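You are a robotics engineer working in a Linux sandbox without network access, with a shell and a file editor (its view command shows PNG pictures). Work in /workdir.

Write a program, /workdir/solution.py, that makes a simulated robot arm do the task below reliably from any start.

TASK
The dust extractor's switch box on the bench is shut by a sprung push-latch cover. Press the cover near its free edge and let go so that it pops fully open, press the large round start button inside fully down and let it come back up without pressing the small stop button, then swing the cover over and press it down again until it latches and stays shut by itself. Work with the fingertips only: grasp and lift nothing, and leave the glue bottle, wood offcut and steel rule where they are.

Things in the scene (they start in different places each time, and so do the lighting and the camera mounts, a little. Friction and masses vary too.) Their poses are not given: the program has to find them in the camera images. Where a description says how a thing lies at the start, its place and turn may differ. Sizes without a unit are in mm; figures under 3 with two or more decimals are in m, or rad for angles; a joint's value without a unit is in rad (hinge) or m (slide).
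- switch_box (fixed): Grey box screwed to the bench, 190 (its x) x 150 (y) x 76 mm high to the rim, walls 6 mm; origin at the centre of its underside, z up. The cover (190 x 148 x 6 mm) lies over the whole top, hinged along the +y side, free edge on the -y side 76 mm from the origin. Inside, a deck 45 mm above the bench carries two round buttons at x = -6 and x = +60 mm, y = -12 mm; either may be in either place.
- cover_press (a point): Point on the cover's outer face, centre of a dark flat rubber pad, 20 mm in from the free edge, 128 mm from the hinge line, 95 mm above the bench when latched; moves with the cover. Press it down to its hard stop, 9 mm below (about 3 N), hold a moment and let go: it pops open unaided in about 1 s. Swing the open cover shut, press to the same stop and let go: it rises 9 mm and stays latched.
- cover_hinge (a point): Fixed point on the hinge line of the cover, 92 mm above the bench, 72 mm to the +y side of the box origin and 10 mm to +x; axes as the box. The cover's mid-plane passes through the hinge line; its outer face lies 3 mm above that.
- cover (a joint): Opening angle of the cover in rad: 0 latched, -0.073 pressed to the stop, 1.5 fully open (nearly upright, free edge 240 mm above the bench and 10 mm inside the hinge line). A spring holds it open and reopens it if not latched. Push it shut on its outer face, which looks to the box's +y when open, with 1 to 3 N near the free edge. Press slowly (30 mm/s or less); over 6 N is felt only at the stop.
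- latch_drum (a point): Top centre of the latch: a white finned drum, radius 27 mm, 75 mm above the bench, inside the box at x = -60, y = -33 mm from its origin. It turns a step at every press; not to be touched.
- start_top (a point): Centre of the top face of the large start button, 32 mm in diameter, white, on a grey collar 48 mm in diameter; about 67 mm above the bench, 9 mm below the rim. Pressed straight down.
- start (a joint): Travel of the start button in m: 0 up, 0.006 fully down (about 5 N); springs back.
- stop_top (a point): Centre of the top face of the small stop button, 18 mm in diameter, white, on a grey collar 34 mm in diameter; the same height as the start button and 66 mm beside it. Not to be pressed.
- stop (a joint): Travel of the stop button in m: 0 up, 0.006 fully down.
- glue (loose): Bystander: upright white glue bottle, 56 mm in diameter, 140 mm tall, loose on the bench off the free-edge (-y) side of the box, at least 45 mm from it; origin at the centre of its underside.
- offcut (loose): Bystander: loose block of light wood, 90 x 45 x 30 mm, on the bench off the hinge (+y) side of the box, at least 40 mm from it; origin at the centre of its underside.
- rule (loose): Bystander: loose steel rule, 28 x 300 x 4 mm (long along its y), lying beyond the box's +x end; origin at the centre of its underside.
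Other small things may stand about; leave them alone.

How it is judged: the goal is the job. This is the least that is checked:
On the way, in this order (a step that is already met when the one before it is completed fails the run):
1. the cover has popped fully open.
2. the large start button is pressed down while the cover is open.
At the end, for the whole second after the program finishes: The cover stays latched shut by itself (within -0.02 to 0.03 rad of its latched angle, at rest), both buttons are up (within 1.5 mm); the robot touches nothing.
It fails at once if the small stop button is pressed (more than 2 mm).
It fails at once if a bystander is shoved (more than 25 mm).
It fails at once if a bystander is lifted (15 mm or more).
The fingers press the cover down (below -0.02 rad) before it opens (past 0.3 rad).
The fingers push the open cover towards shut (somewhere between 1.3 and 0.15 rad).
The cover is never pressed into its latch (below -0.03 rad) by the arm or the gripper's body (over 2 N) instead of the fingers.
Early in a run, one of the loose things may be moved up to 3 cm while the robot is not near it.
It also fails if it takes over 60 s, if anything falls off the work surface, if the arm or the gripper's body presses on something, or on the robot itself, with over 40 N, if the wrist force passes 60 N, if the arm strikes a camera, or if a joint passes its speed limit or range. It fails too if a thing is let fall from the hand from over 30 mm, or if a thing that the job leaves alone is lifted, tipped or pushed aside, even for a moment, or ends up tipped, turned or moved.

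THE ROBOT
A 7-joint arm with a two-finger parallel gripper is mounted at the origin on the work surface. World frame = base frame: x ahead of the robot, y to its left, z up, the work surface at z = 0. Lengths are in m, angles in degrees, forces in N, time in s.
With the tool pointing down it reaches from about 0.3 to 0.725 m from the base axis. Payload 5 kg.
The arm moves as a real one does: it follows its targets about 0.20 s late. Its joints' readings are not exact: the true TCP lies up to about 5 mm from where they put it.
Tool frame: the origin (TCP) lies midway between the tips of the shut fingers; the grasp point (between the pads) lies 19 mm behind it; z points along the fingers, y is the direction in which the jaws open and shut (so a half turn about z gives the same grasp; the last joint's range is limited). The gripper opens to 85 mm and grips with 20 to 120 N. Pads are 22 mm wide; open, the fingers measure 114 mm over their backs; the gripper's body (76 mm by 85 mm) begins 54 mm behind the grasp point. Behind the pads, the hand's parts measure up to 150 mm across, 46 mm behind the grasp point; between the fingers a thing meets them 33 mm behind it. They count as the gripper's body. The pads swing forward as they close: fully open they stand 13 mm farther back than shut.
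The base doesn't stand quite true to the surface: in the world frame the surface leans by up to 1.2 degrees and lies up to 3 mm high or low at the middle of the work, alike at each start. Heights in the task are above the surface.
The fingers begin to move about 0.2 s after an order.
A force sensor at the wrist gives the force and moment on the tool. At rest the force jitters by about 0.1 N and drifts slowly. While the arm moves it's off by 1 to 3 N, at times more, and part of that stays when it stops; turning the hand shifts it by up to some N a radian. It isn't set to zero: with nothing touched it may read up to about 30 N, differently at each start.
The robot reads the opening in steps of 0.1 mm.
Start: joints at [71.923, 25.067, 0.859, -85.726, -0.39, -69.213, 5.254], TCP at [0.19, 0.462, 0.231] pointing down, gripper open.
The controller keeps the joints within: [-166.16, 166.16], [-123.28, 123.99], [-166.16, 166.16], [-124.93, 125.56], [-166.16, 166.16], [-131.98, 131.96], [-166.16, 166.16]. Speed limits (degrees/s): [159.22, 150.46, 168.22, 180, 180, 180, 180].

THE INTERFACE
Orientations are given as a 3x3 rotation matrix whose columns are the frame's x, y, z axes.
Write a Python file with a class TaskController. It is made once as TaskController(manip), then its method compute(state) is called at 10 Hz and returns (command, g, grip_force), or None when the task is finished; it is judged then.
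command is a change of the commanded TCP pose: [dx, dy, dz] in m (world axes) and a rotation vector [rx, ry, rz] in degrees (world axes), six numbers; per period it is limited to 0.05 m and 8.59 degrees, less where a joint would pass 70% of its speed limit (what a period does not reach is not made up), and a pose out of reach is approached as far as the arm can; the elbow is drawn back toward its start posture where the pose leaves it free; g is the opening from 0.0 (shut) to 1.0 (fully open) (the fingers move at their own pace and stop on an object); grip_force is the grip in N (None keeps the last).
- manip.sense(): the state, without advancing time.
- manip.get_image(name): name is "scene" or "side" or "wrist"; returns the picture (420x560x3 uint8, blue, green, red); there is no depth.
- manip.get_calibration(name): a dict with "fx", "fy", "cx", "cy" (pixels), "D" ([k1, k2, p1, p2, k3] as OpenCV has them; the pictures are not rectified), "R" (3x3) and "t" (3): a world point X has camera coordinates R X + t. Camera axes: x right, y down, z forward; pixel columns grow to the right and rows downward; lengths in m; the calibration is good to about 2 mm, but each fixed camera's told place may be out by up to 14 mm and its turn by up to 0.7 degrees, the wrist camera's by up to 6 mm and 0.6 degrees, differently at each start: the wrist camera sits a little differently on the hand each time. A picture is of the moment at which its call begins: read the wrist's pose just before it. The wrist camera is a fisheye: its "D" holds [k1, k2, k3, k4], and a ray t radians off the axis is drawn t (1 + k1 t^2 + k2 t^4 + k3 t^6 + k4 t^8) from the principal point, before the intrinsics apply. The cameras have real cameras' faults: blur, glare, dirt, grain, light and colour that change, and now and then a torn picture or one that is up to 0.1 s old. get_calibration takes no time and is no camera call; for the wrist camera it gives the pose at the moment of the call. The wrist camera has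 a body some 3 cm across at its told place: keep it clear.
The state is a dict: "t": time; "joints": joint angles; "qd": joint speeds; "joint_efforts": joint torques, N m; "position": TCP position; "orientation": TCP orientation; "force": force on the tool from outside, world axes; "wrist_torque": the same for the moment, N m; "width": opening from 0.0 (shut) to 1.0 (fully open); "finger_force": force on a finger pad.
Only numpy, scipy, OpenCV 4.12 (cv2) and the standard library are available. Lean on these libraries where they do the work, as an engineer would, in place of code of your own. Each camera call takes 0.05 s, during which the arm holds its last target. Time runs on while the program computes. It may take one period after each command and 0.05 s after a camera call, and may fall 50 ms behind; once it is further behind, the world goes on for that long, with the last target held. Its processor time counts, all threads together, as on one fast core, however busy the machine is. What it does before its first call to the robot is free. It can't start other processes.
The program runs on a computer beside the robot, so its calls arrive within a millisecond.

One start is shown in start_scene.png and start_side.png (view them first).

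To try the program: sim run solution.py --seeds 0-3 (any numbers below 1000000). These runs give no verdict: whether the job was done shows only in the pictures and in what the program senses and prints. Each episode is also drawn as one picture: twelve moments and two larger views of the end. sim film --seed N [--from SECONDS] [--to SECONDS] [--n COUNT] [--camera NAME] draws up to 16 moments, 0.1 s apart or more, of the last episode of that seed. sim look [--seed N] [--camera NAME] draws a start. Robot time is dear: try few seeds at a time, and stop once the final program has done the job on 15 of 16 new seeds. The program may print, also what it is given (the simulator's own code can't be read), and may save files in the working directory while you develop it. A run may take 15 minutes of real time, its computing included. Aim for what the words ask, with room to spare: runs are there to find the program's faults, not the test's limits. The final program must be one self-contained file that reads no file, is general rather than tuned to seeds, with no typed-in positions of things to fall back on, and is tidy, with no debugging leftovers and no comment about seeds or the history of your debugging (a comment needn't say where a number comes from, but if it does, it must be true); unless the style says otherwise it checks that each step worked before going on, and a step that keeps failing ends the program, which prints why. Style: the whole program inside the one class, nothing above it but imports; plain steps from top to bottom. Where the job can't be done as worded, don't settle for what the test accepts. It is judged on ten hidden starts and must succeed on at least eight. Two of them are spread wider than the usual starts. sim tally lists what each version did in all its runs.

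View /workdir/start_scene.png

View /workdir/start_side.png

```bash
cd /workdir; ls -la; sim --help; sim run --help; sim look --help; sim film --help; python -c "import cv2,scipy,numpy;print(cv2.__version__,scipy.__version__,numpy.__version__)"; nproc
```

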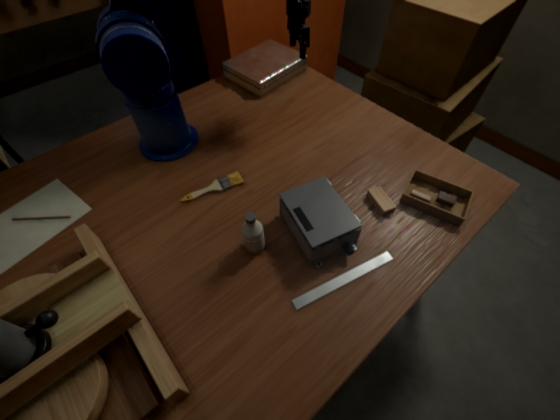

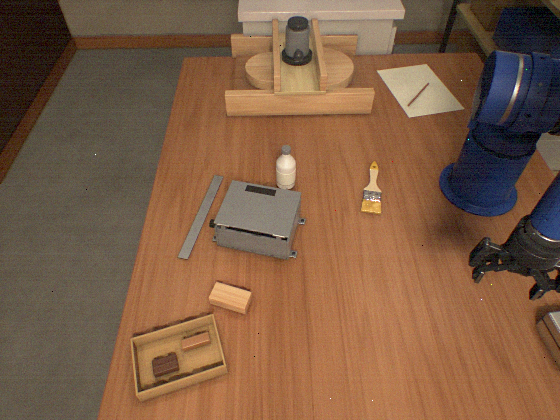

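```text
total 700
drwxr-xr-x  3 agent agent   4096 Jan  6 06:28 .
drwxr-xr-x 23 root  root    4096 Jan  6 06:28 ..
drwxr-xr-x  2 agent agent   4096 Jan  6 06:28 pics
-rw-r--r--  1 agent agent 254667 Jan  1  1970 start_scene.png
-rw-r--r--  1 agent agent 443932 Jan  1  1970 start_side.png
usage: sim [-h] {run,look,film,tally} ...

positional arguments:
  {run,look,film,tally}

options:
  -h, --help            show this help message and exit
usage: sim run [-h] [--seeds SEEDS] [--film] program

positional arguments:
  program

options:
  -h, --help     show this help message and exit
  --seeds SEEDS
  --film
usage: sim look [-h] [--seed SEED] [--camera CAMERA]

options:
  -h, --help       show this help message and exit
  --seed SEED
  --camera CAMERA
usage: sim film [-h] [--seed SEED] [--from START] [--to STOP] [--n N]
                [--camera CAMERA]

options:
  -h, --help       show this help message and exit
  --seed SEED
  --from START
  --to STOP
  --n N
  --camera CAMERA
4.12.0 1.16.1 2.3.5
4
```

```bash
cd /workdir; for s in 1 2 3 4 5 6; do for c in scene side; do sim look --seed $s --camera $c; done; done; sim look --seed 1 --camera wrist; ls pics; sim tally
```

```text
picture: /workdir/pics/look_1.png
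picture: /workdir/pics/look_2.png
picture: /workdir/pics/look_3.png
picture: /workdir/pics/look_4.png
picture: /workdir/pics/look_5.png
picture: /workdir/pics/look_6.png
picture: /workdir/pics/look_7.png
picture: /workdir/pics/look_8.png
picture: /workdir/pics/look_9.png
picture: /workdir/pics/look_10.png
picture: /workdir/pics/look_11.png
picture: /workdir/pics/look_12.png
picture: /workdir/pics/look_13.png
look_1.png
look_10.png
look_11.png
look_12.png
look_13.png
look_2.png
look_3.png
look_4.png
look_5.png
look_6.png
look_7.png
look_8.png
look_9.png
no runs yet
```

```bash
cd /workdir; python -c "
import cv2,numpy as np
I=[cv2.imread(f'pics/look_{i}.png') for i in range(1,14)]
print([i.shape for i in I])
cv2.imwrite('m1.png',np.vstack([np.hstack(I[0:12:2][:3]),np.hstack(I[1:12:2][:3])]))
cv2.imwrite('m2.png',np.vstack([np.hstack(I[0:12:2][3:]),np.hstack(I[1:12:2][3:])]))
"
```

View /workdir/m1.png

View /workdir/m2.png

View /workdir/pics/look_13.png

```text
[(420, 560, 3), (420, 560, 3), (420, 560, 3), (420, 560, 3), (420, 560, 3), (420, 560, 3), (420, 560, 3), (420, 560, 3), (420, 560, 3), (420, 560, 3), (420, 560, 3), (420, 560, 3), (420, 560, 3)]
```

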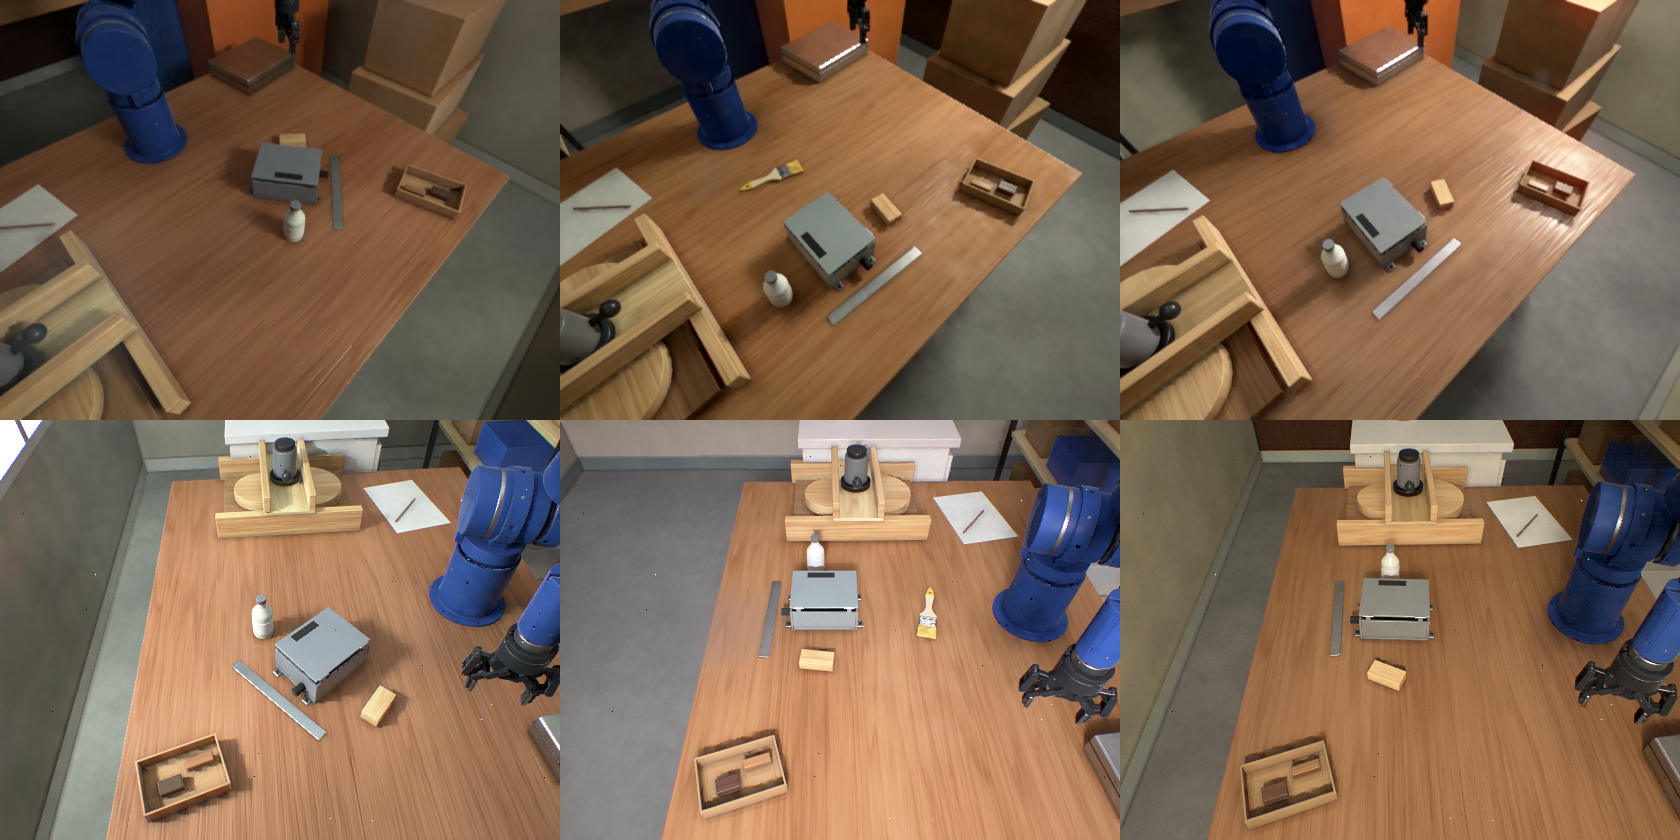

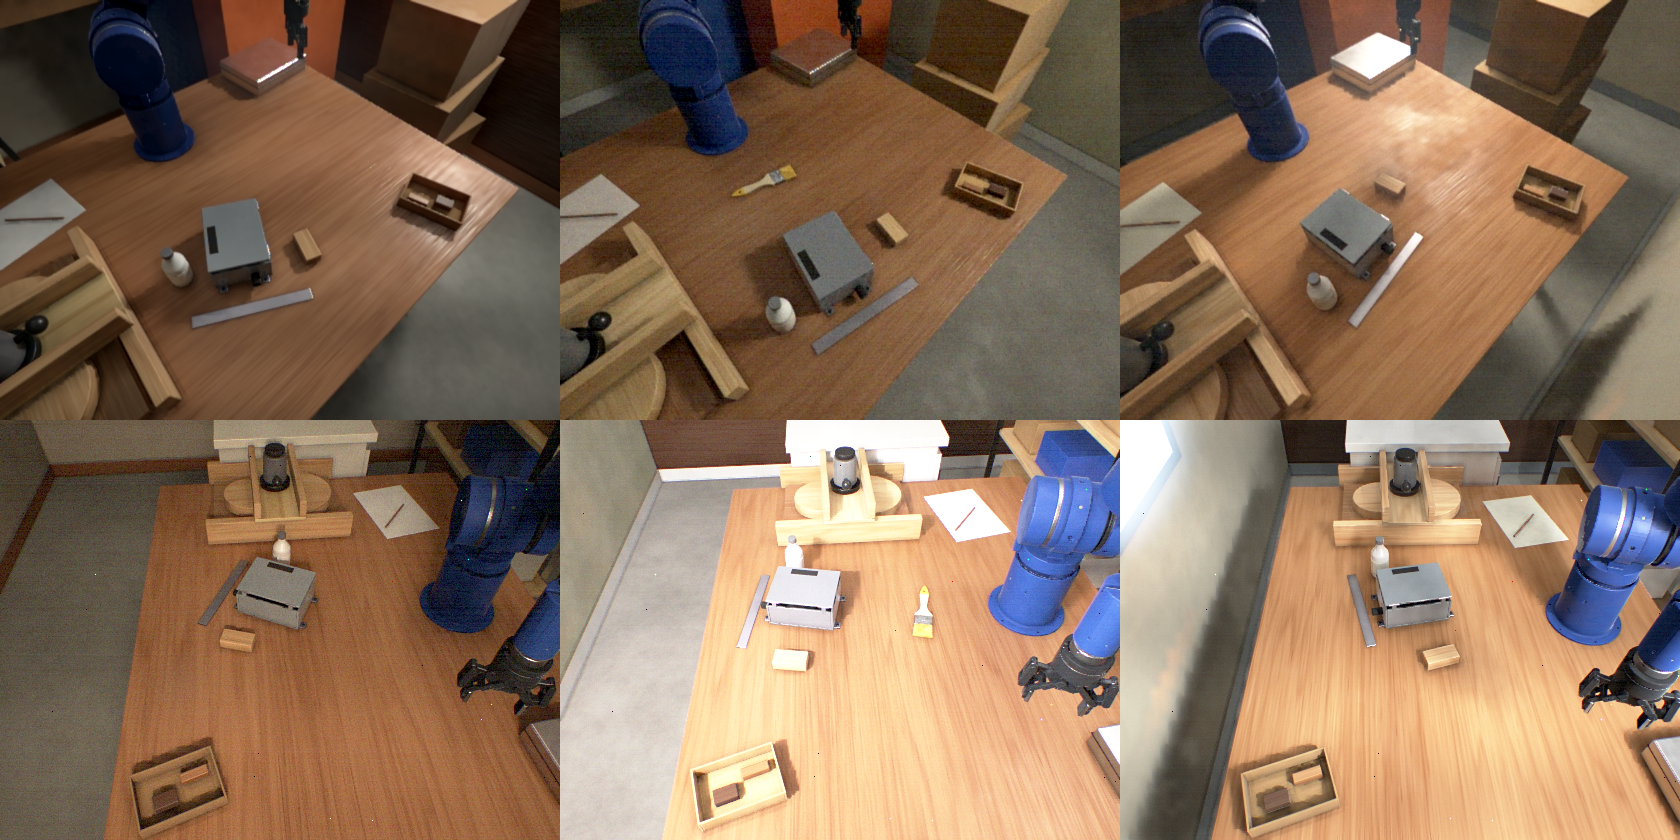

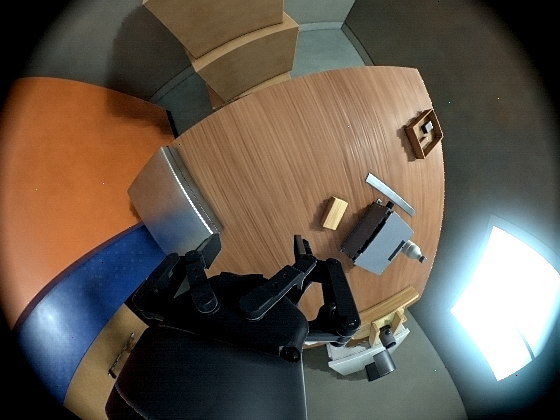

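```bash
cd /workdir; mkdir -p data; cat > probe0.py <<'E'
import numpy as np, cv2, pickle, time
from scipy.spatial.transform import Rotation as Rot
np.set_printoptions(precision=4,suppress=True)
class TaskController:
    def __init__(s,m):
        s.m=m; s.g=s.run(); s.log=[]; s.id=int(time.time())%100000
    def snap(s,n):
        st=s.m.sense(); c=s.m.get_calibration(n); s.log.append((n,st,c,s.m.get_image(n))); return st,c
    def compute(s,st):
        s.st=st
        return next(s.g,None)
    def run(s):
        print(s.st)
        for n in ('scene','side','wrist'):
            st,c=s.snap(n); R=np.array(c['R']);print(n,c,-R.T@c['t'])
        Rt=np.array(st['orientation']); print('cam in tool',Rt.T@(-R.T@c['t']-st['position']),Rt.T@R.T)
        p=np.array(st['position']); 
        goal=np.array([0.48,0.0,0.28])
        for i in range(25):
            yield list((goal-p)/25)+[0,0,0],0.0,20
        for i in range(8):
            yield [0]*6,0.0,20
            print(s.st['t'],np.array(s.st['position']),np.array(s.st['force']))
        print(s.st)
        for n in ('scene','side','wrist'): s.snap(n)
        pickle.dump(s.log,open(f'data/p0_{s.id}.pkl','wb'))
E
sim run probe0.py --seeds 1; ls data pics
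```

```text
seed 1: ran (4.9 s)
  peaks (forces smoothed over 0.04 s; joint_speed as a share of its limit): {'wrist_N': 1.34, 'joint_speed': 0.19}
  printed:
    {'t': 0.0, 'joints': array([ 71.9238,  25.1032,   0.8644, -85.7612,  -0.3847, -69.2133,
             5.254 ]), 'qd': array([-0.1751, -0.0097,  0.2169,  0.1504,  0.1301,  0.1714,  0.083 ]), 'joint_efforts': array([ -0.3898, -70.4413,  -3.5455,  18.9889,  -1.1093,   0.0193,
             0.016 ]), 'position': array([0.1903, 0.462 , 0.2308]), 'orientation': array([[ 0.3808,  0.9247, -0.0005],
           [ 0.9247, -0.3808, -0.0012],
           [-0.0013, -0.    , -1.    ]]), 'force': array([ 1.0065, -6.3443, -2.8872]), 'wrist_torque': array([-0.0639,  0.0121, -0.076 ]), 'finger_force': 0.0, 'width': 0.9993208430913348}
    scene {'fx': 303.6075, 'fy': 303.6075, 'cx': 281.7341666666667, 'cy': 205.93, 'D': array([0., 0., 0., 0., 0.]), 'R': array([[ 0.6943,  0.7197,  0.0052],
           [ 0.5742, -0.5495, -0.607 ],
           [-0.4339,  0.4244, -0.7947]]), 't': array([-0.4523, -0.236 ,  1.0858])} [ 0.9207 -0.265   0.722 ]
    side {'fx': 428.39124999999996, 'fy': 428.39124999999996, 'cx': 276.79625000000004, 'cy': 189.97875, 'D': array([0., 0., 0., 0., 0.]), 'R': array([[-0.9976,  0.0687, -0.0049],
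           [ 0.054 ,  0.737 , -0.6737],
           [-0.0427, -0.6724, -0.739 ]]), 't': array([ 0.5623, -0.0305,  1.2829])} [0.6173 0.8465 0.9302]
    wrist {'fx': 133.4375, 'fy': 133.17499999999998, 'cx': 280.375, 'cy': 207.44375, 'D': array([ 0.1013, -0.0175,  0.    ,  0.    ]), 'R': array([[ 0.9249, -0.3803, -0.0003],
           [-0.3617, -0.8798,  0.3084],
           [-0.1175, -0.2851, -0.9513]]), 't': array([-0.0245,  0.4339,  0.533 ])} [0.2423 0.5244 0.3732]
    cam in tool [ 0.0774  0.0243 -0.1425] [[ 0.0006 -0.9517 -0.3071]
     [ 1.      0.0006 -0.0001]
     [ 0.0003 -0.3071  0.9517]]
    2.75 [0.4684 0.0141 0.2822] [ 1.2072 -7.0837 -1.2024]
    2.85 [0.4762 0.0016 0.2825] [ 2.0976 -7.3508 -2.4923]
    2.95 [ 0.4778 -0.0011  0.2816] [ 0.6539 -6.8522 -2.982 ]
    3.05 [0.4786 0.0017 0.2813] [ 0.9587 -6.5646 -3.1506]
    3.15 [0.4794 0.0026 0.2812] [ 1.2365 -6.1128 -2.6389]
    3.25 [0.4799 0.0022 0.2809] [ 1.3516 -5.9284 -3.1554]
    3.35 [0.4804 0.0013 0.2807] [ 0.6353 -6.7843 -2.8251]
    3.45 [0.481  0.0008 0.2804] [ 0.8134 -5.9508 -2.675 ]
    {'t': 3.45, 'joints': array([ 10.6518,  23.051 ,  -8.0022, -81.2491,   3.2341, -75.8791,
           -65.1998]), 'qd': array([-2.6279,  0.0165,  3.4566, -0.0627, -1.4511, -0.0344,  1.4156]), 'joint_efforts': array([-17.5201, -44.432 ,  12.2493,  19.6711,  -5.5076,  -4.9317,
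             0.8292]), 'position': array([0.481 , 0.0008, 0.2804]), 'orientation': array([[ 0.3791,  0.9253,  0.0007],
           [ 0.9253, -0.3791,  0.0002],
           [ 0.0005,  0.0006, -1.    ]]), 'force': array([ 0.8134, -5.9508, -2.675 ]), 'wrist_torque': array([-0.075 ,  0.0228, -0.08  ]), 'finger_force': 0.0, 'width': 0.0}
seed 1 drawn, picture: /workdir/pics/film_1_1.png
1 run
data:
p0_17041.pkl

pics:
film_1_1.png
look_1.png
look_10.png
look_11.png
look_12.png
look_13.png
look_2.png
look_3.png
look_4.png
look_5.png
look_6.png
look_7.png
look_8.png
look_9.png
```

```bash
cd /workdir; python -c "
import cv2,numpy as np,pickle,glob
L=pickle.load(open(glob.glob('data/p0*')[0],'rb'))
cv2.imwrite('m1.png',np.hstack([cv2.resize(L[5][3],None,fx=2,fy=2,interpolation=cv2.INTER_CUBIC),np.vstack([L[3][3],L[4][3]])]))
"
```

View /workdir/m1.png

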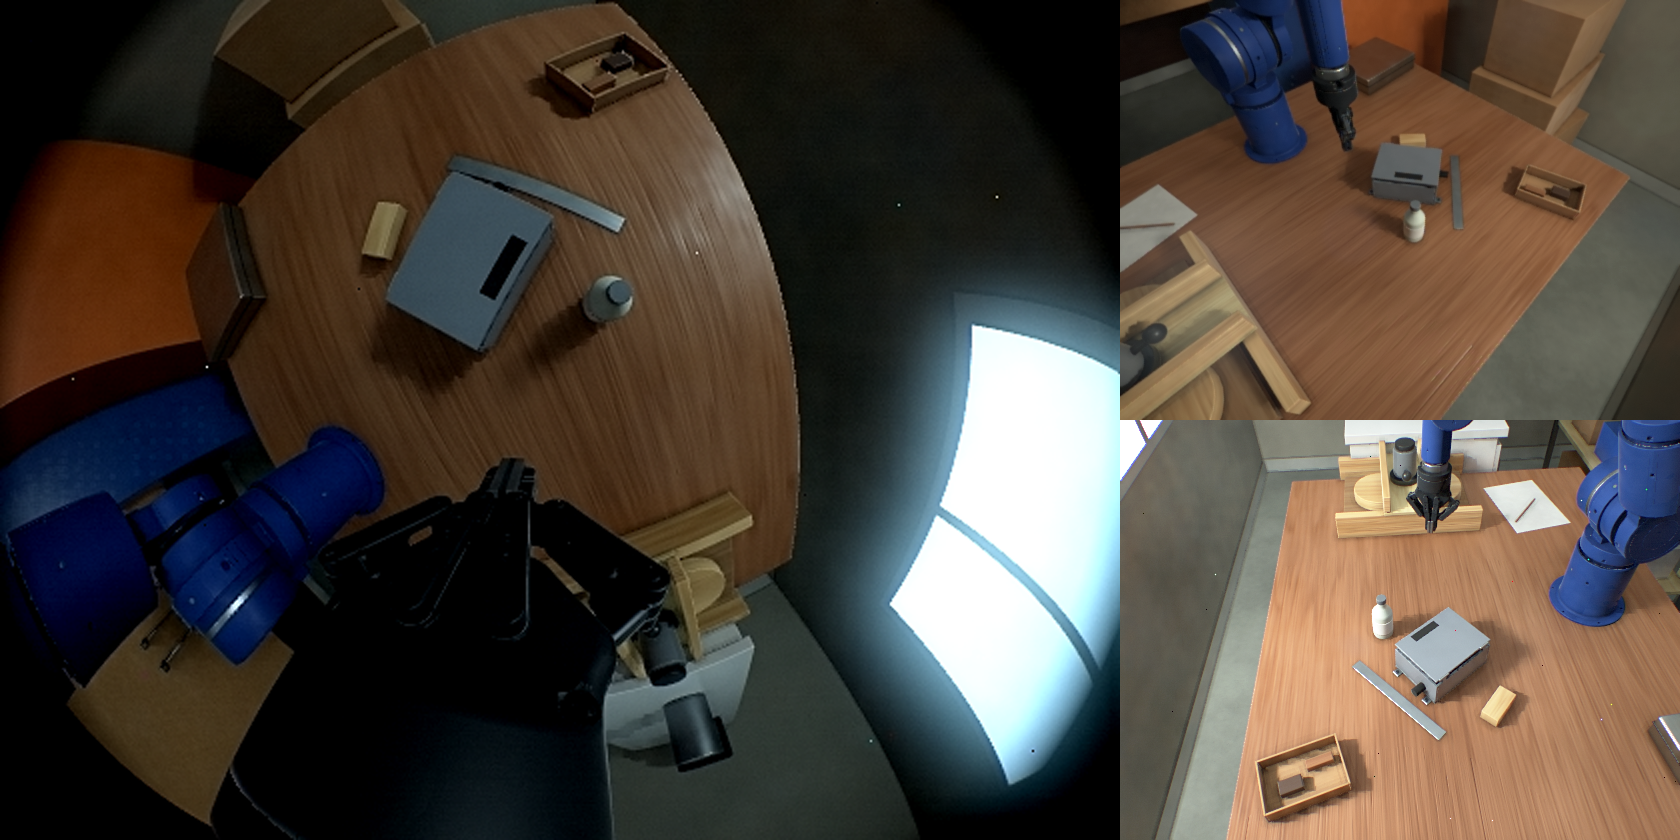

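```bash
cd /workdir; cat > vis.py <<'E'
import numpy as np, cv2
def project(P,c,fish):
    K=np.array([[c['fx'],0,c['cx']],[0,c['fy'],c['cy']],[0,0,1.]])
    Q=P.reshape(-1,3)@np.array(c['R']).T+c['t']
    if fish: uv=cv2.fisheye.projectPoints(Q[None],np.zeros(3),np.zeros(3),K,np.array(c['D']))[0]
    else: uv=cv2.projectPoints(Q,np.zeros(3),np.zeros(3),K,np.array(c['D']))[0]
    return uv.reshape(P.shape[:-1]+(2,)).astype('f4')
def ortho(im,c,fish,cx,cy,yaw,z,half,res):
    a=np.arange(-half,half+1e-9,res); X,Y=np.meshgrid(a,-a)
    P=np.stack([cx+X*np.cos(yaw)-Y*np.sin(yaw),cy+X*np.sin(yaw)+Y*np.cos(yaw),X*0+z],-1)
    return cv2.remap(im,project(P,c,fish),None,cv2.INTER_CUBIC)
E
python -c "
import cv2,numpy as np,pickle,glob
from vis import *
L=pickle.load(open(glob.glob('data/p0*')[0],'rb'))
cv2.imwrite('m1.png',np.vstack([np.hstack([ortho(L[i][3],L[i][2],L[i][0]=='wrist',.5,.12,np.radians(42),.095,.15,.0005) for i in r]) for r in ((0,1,2),(3,4,5))]))
"
```

View /workdir/m1.png

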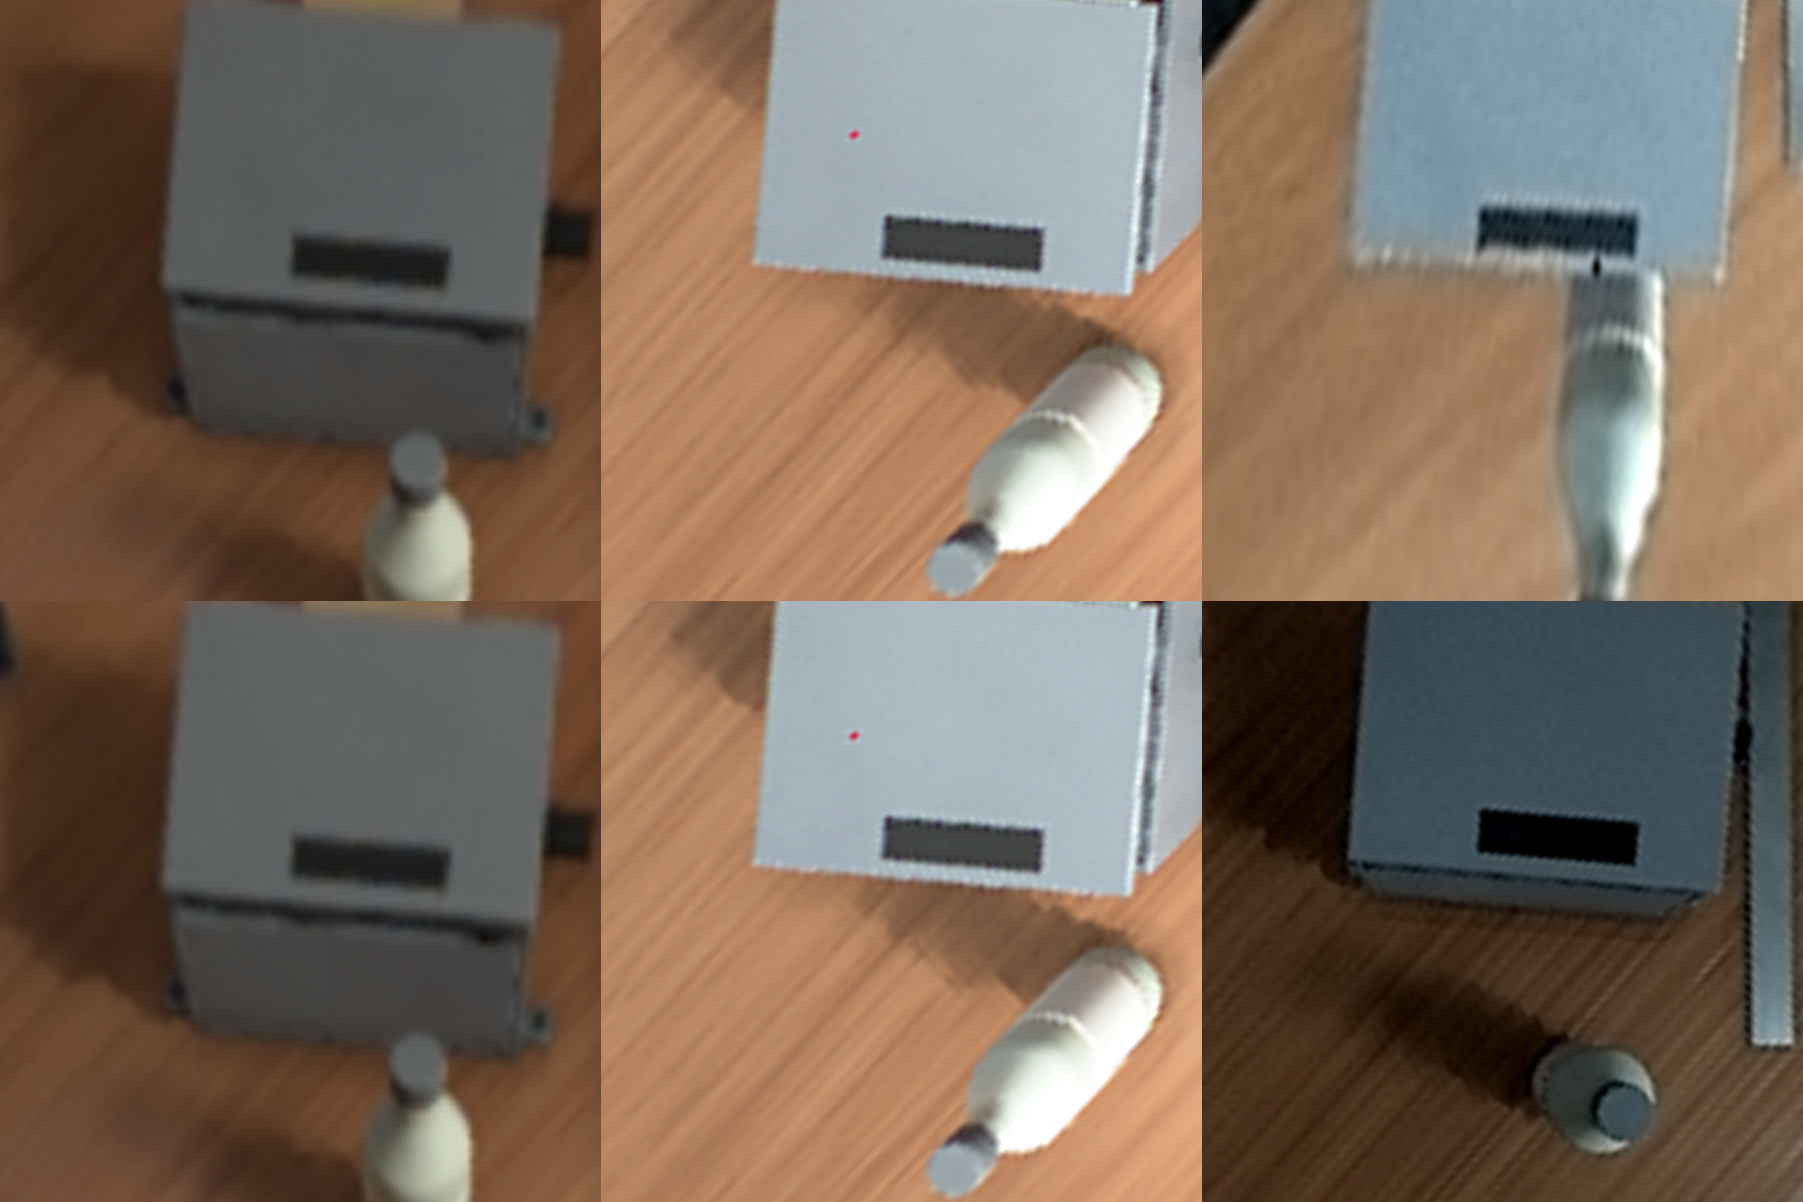

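```bash
cd /workdir; cat > solution.py <<'E'
import cv2
import numpy as np
from scipy.spatial.transform import Rotation


class TaskController:
    PAD = np.array([0.010, -0.056, 0.095])
    HINGE = np.array([0.010, 0.072, 0.092])
    DT = 0.1

    class Failure(Exception):
        pass

    def __init__(self, manip):
        self.manip = manip
        self.steps = self.job()

    def compute(self, state):
        self.state = state
        try:
            command = next(self.steps, None)
        except self.Failure as why:
            print(f"Giving up: {why}.")
            return None
        return None if command is None else (command, 0.0, 40.0)

    def job(self):
        self.sync()
        found = [self.find_cover(n, np.array([0.5, 0, 0.095]), 0.5, 0.004, np.arange(-180, 180, 6)) for n in ("side", "scene")]
        print(found)
        score, pad, self.yaw = max(found, key=lambda f: f[0])
        self.origin = pad - self.turn(self.yaw) @ self.PAD
        az = np.degrees(np.arctan2(pad[1], pad[0]))
        work = max(self.yaw - 90, az - 145)
        for ty in (work + 180, work):
            off = self.turn(ty) @ [0.05, -0.024, 0]
            yield from self.move(pad - off + [0, 0, 0.10], ty, 0.3)
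            yield from self.settle()
            f = self.find_cover("wrist", pad, 0.17, 0.001, self.yaw + np.arange(-7, 7.1, 0.5))
            print(self.state["t"], f, self.state["joints"])
            found.append(f)
        pad = (found[2][1] + found[3][1]) / 2
        self.yaw = (found[2][2] + found[3][2]) / 2
        self.origin = pad - self.turn(self.yaw) @ self.PAD
        yield from self.move(self.at(self.PAD + [0, 0, 0.018]))
        yield from self.settle()
        z = yield from self.press(0.045, 6.5)
        self.origin[2] = z - 0.086
        print("stop", z)
        yield from self.wait(0.4)
        yield from self.move(self.at([0.01, -0.085, 0.18]), speed=0.2)
        yield from self.wait(1.2)
        yield from self.move(self.at([0.027, -0.012, 0.17]))
        yield from self.settle()
        print(self.origin, self.yaw)
        v = self.top_view("wrist", self.at([0.027, -0.012, 0.067]), self.yaw, 0.08, 0.001)
        ring = np.hypot(*np.mgrid[-15:16, -15:16]) < 14
        b = [v[65:96, 80 + x - 15:80 + x + 16][ring].mean() for x in (-33, 33)]
        print(b)
        x = (-0.006, 0.060)[int(np.argmax(b))]
        yield from self.move(self.at([x, -0.012, 0.075]))
        yield from self.settle()
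        self.manip.get_image("wrist")
        z = yield from self.press(0.022, 9)
        print("button", z - self.origin[2])
        yield from self.wait(0.4)
        yield from self.move(self.at([x, -0.012, 0.08]), speed=0.03)
        yield from self.move(self.at([0.01, -0.012, 0.275]))
        self.manip.get_image("side"); self.manip.get_image("scene")
        yield from self.move(self.at([0.01, 0.105, 0.275]))
        yield from self.move(self.at([0.01, 0.105, 0.212]))
        for a in np.linspace(1.65, 0.14, 40):
            yield self.step_to(self.at(self.HINGE + [0, -0.12 * np.cos(a) + 0.014 * np.sin(a) - 0.008 * np.cos(a), 0.12 * np.sin(a) + 0.003 * np.cos(a)]))
        yield from self.settle()
        z = yield from self.press(0.04, 6.5)
        print("stop", z - self.origin[2])
        yield from self.wait(0.4)
        yield from self.move(self.at(self.PAD + [0, 0, 0.015]), speed=0.025)
        yield from self.move(pad - off + [0, 0, 0.10])
        yield from self.settle()
        print(self.find_cover("wrist", pad, 0.17, 0.001, self.yaw + np.arange(-7, 7.1, 0.5)))

    @staticmethod
    def turn(yaw):
        return Rotation.from_euler("z", yaw, degrees=True).as_matrix()

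    def at(self, point):
        return self.origin + self.turn(self.yaw) @ point

    def sync(self):
        self.target = np.array(self.state["position"])
        R = np.array(self.state["orientation"])
        self.tool_yaw = np.degrees(np.arctan2(R[1, 0], R[0, 0]))

    def step_to(self, point, spin=0.0):
        step = point - self.target
        self.target = np.array(point)
        self.tool_yaw += spin
        return [*step, 0.0, 0.0, spin]

    def move(self, goal, tool_yaw=None, speed=0.12):
        start = self.target
        spin = 0.0 if tool_yaw is None else tool_yaw - self.tool_yaw
        n = int(np.ceil(max(np.linalg.norm(goal - start) / speed, abs(spin) / 50, 0.4) / self.DT))
        share = (1 - np.cos(np.linspace(0, np.pi, n + 1))) / 2
        for a, b in zip(share, share[1:]):
            yield self.step_to(start + b * (goal - start), (b - a) * spin)

    def wait(self, seconds):
        for _ in range(round(seconds / self.DT)):
            yield self.step_to(self.target)

    def settle(self):
        yield from self.wait(0.7)

    def press(self, depth, force):
        zero = self.state["force"][2]
        floor = self.target[2] - depth
        while self.target[2] > floor:
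            yield self.step_to(self.target - [0, 0, 0.0008])
            if self.state["force"][2] - zero > force:
                return self.state["position"][2]
        raise self.Failure("no stop")

    def top_view(self, camera, centre, yaw, half, pixel):
        c = self.manip.get_calibration(camera)
        image = cv2.cvtColor(self.manip.get_image(camera), cv2.COLOR_BGR2GRAY).astype(np.float32)
        n = round(half / pixel)
        y, x = np.mgrid[-n:n + 1, -n:n + 1] * pixel
        world = centre + np.dstack([x, y, 0 * x]) @ self.turn(yaw).T
        rays = (world @ np.transpose(c["R"]) + c["t"]).reshape(-1, 1, 3)
        K = np.array([[c["fx"], 0, c["cx"]], [0, c["fy"], c["cy"]], [0, 0, 1]])
        lens = cv2.fisheye if camera == "wrist" else cv2
        uv = lens.projectPoints(rays, np.zeros(3), np.zeros(3), K, np.array(c["D"]))[0]
        return cv2.remap(image, uv.reshape(*x.shape, 2).astype(np.float32), None, cv2.INTER_LINEAR)

    def find_cover(self, camera, centre, half, pixel, yaws):
        view = self.top_view(camera, centre, 0, half, pixel)
        x = np.arange(round(-0.096 / pixel), round(0.076 / pixel) + 1) * pixel
        y = np.arange(round(-0.016 / pixel), round(0.100 / pixel) + 1) * pixel
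        t = 1 - np.outer(np.clip((0.011 - abs(y)) / pixel + 0.5, 0, 1), np.clip((0.04 - abs(x)) / pixel + 0.5, 0, 1)).astype(np.float32)
        n = len(view) // 2
        best = (-1,)
        for yaw in yaws:
            turned = cv2.warpAffine(view, cv2.getRotationMatrix2D((n, n), float(yaw), 1), view.shape)
            _, score, _, (i, j) = cv2.minMaxLoc(cv2.matchTemplate(turned, t, cv2.TM_CCOEFF_NORMED))
            if score > best[0]:
                best = (score, centre + self.turn(yaw) @ [(i - n) * pixel - x[0], (j - n) * pixel - y[0], 0], float(yaw))
        return best
E
cat > wrap.txt <<'E'

import pickle, time as _t
np.set_printoptions(precision=4, suppress=True, linewidth=200)
_Base = TaskController
class _M:
    def __init__(s, m): s.m = m; s.log = []
    def sense(s): return s.m.sense()
    def get_calibration(s, n): return s.m.get_calibration(n)
    def get_image(s, n):
        st = s.m.sense(); c = s.m.get_calibration(n); im = s.m.get_image(n); s.log.append((n, st, c, im)); return im
class TaskController(_Base):
    def __init__(s, m):
        s._m = _M(m); s._tr = []; s._id = int(_t.time()*1000) % 10**9; _Base.__init__(s, s._m)
    def compute(s, st):
        r = _Base.compute(s, st)
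        s._tr.append((st, np.array(s.target), r))
        if r is None or len(s._tr) % 100 == 0:
            pickle.dump(dict(im=s._m.log, tr=s._tr, origin=getattr(s,'origin',None), yaw=getattr(s,'yaw',None)), open(f'data/r_{s._id}.pkl', 'wb'))
        if r is None: print('log', s._id)
        return r
E
cat > offline.py <<'E'
import pickle,glob,numpy as np,time
from solution import TaskController
class M:
    def get_calibration(s,n): return s.e[2]
    def get_image(s,n): return s.e[3]
m=M(); T=TaskController(m)
E
python -c "
from offline import *
L=pickle.load(open(glob.glob('data/p0*')[0],'rb'))
for e in L:
    m.e=e;t=time.process_time();print(e[0],T.find_cover(e[0],np.array([.5,0,.095]),.5,.004,np.arange(-180,180,6)),time.process_time()-t)
t=time.process_time();print(T.find_cover('wrist',np.array([.525,.135,.095]),.17,.001,36+np.arange(-7,7.1,.5)),time.process_time()-t)
"
```

```text
scene (0.969585657119751, array([ 0.81056595, -0.45093324,  0.095     ]), -96.0) 0.5533036399999998
side (0.9720523953437805, array([0.50566519, 0.1623327 , 0.095     ]), 36.0) 0.252645217
wrist (0.9487577080726624, array([0.49728745, 0.16441606, 0.095     ]), 42.0) 0.16469054200000022
scene (0.974186360836029, array([0.51360354, 0.15821171, 0.095     ]), 36.0) 0.18991642200000003
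side (0.9781565070152283, array([0.50566519, 0.1623327 , 0.095     ]), 36.0) 0.18664850600000005
wrist (0.9838338494300842, array([0.50007798, 0.16321763, 0.095     ]), 36.0) 0.16057678900000028
(0.9845646619796753, array([0.4995383 , 0.16214225, 0.095     ]), 37.0) 0.9034134799999998
```

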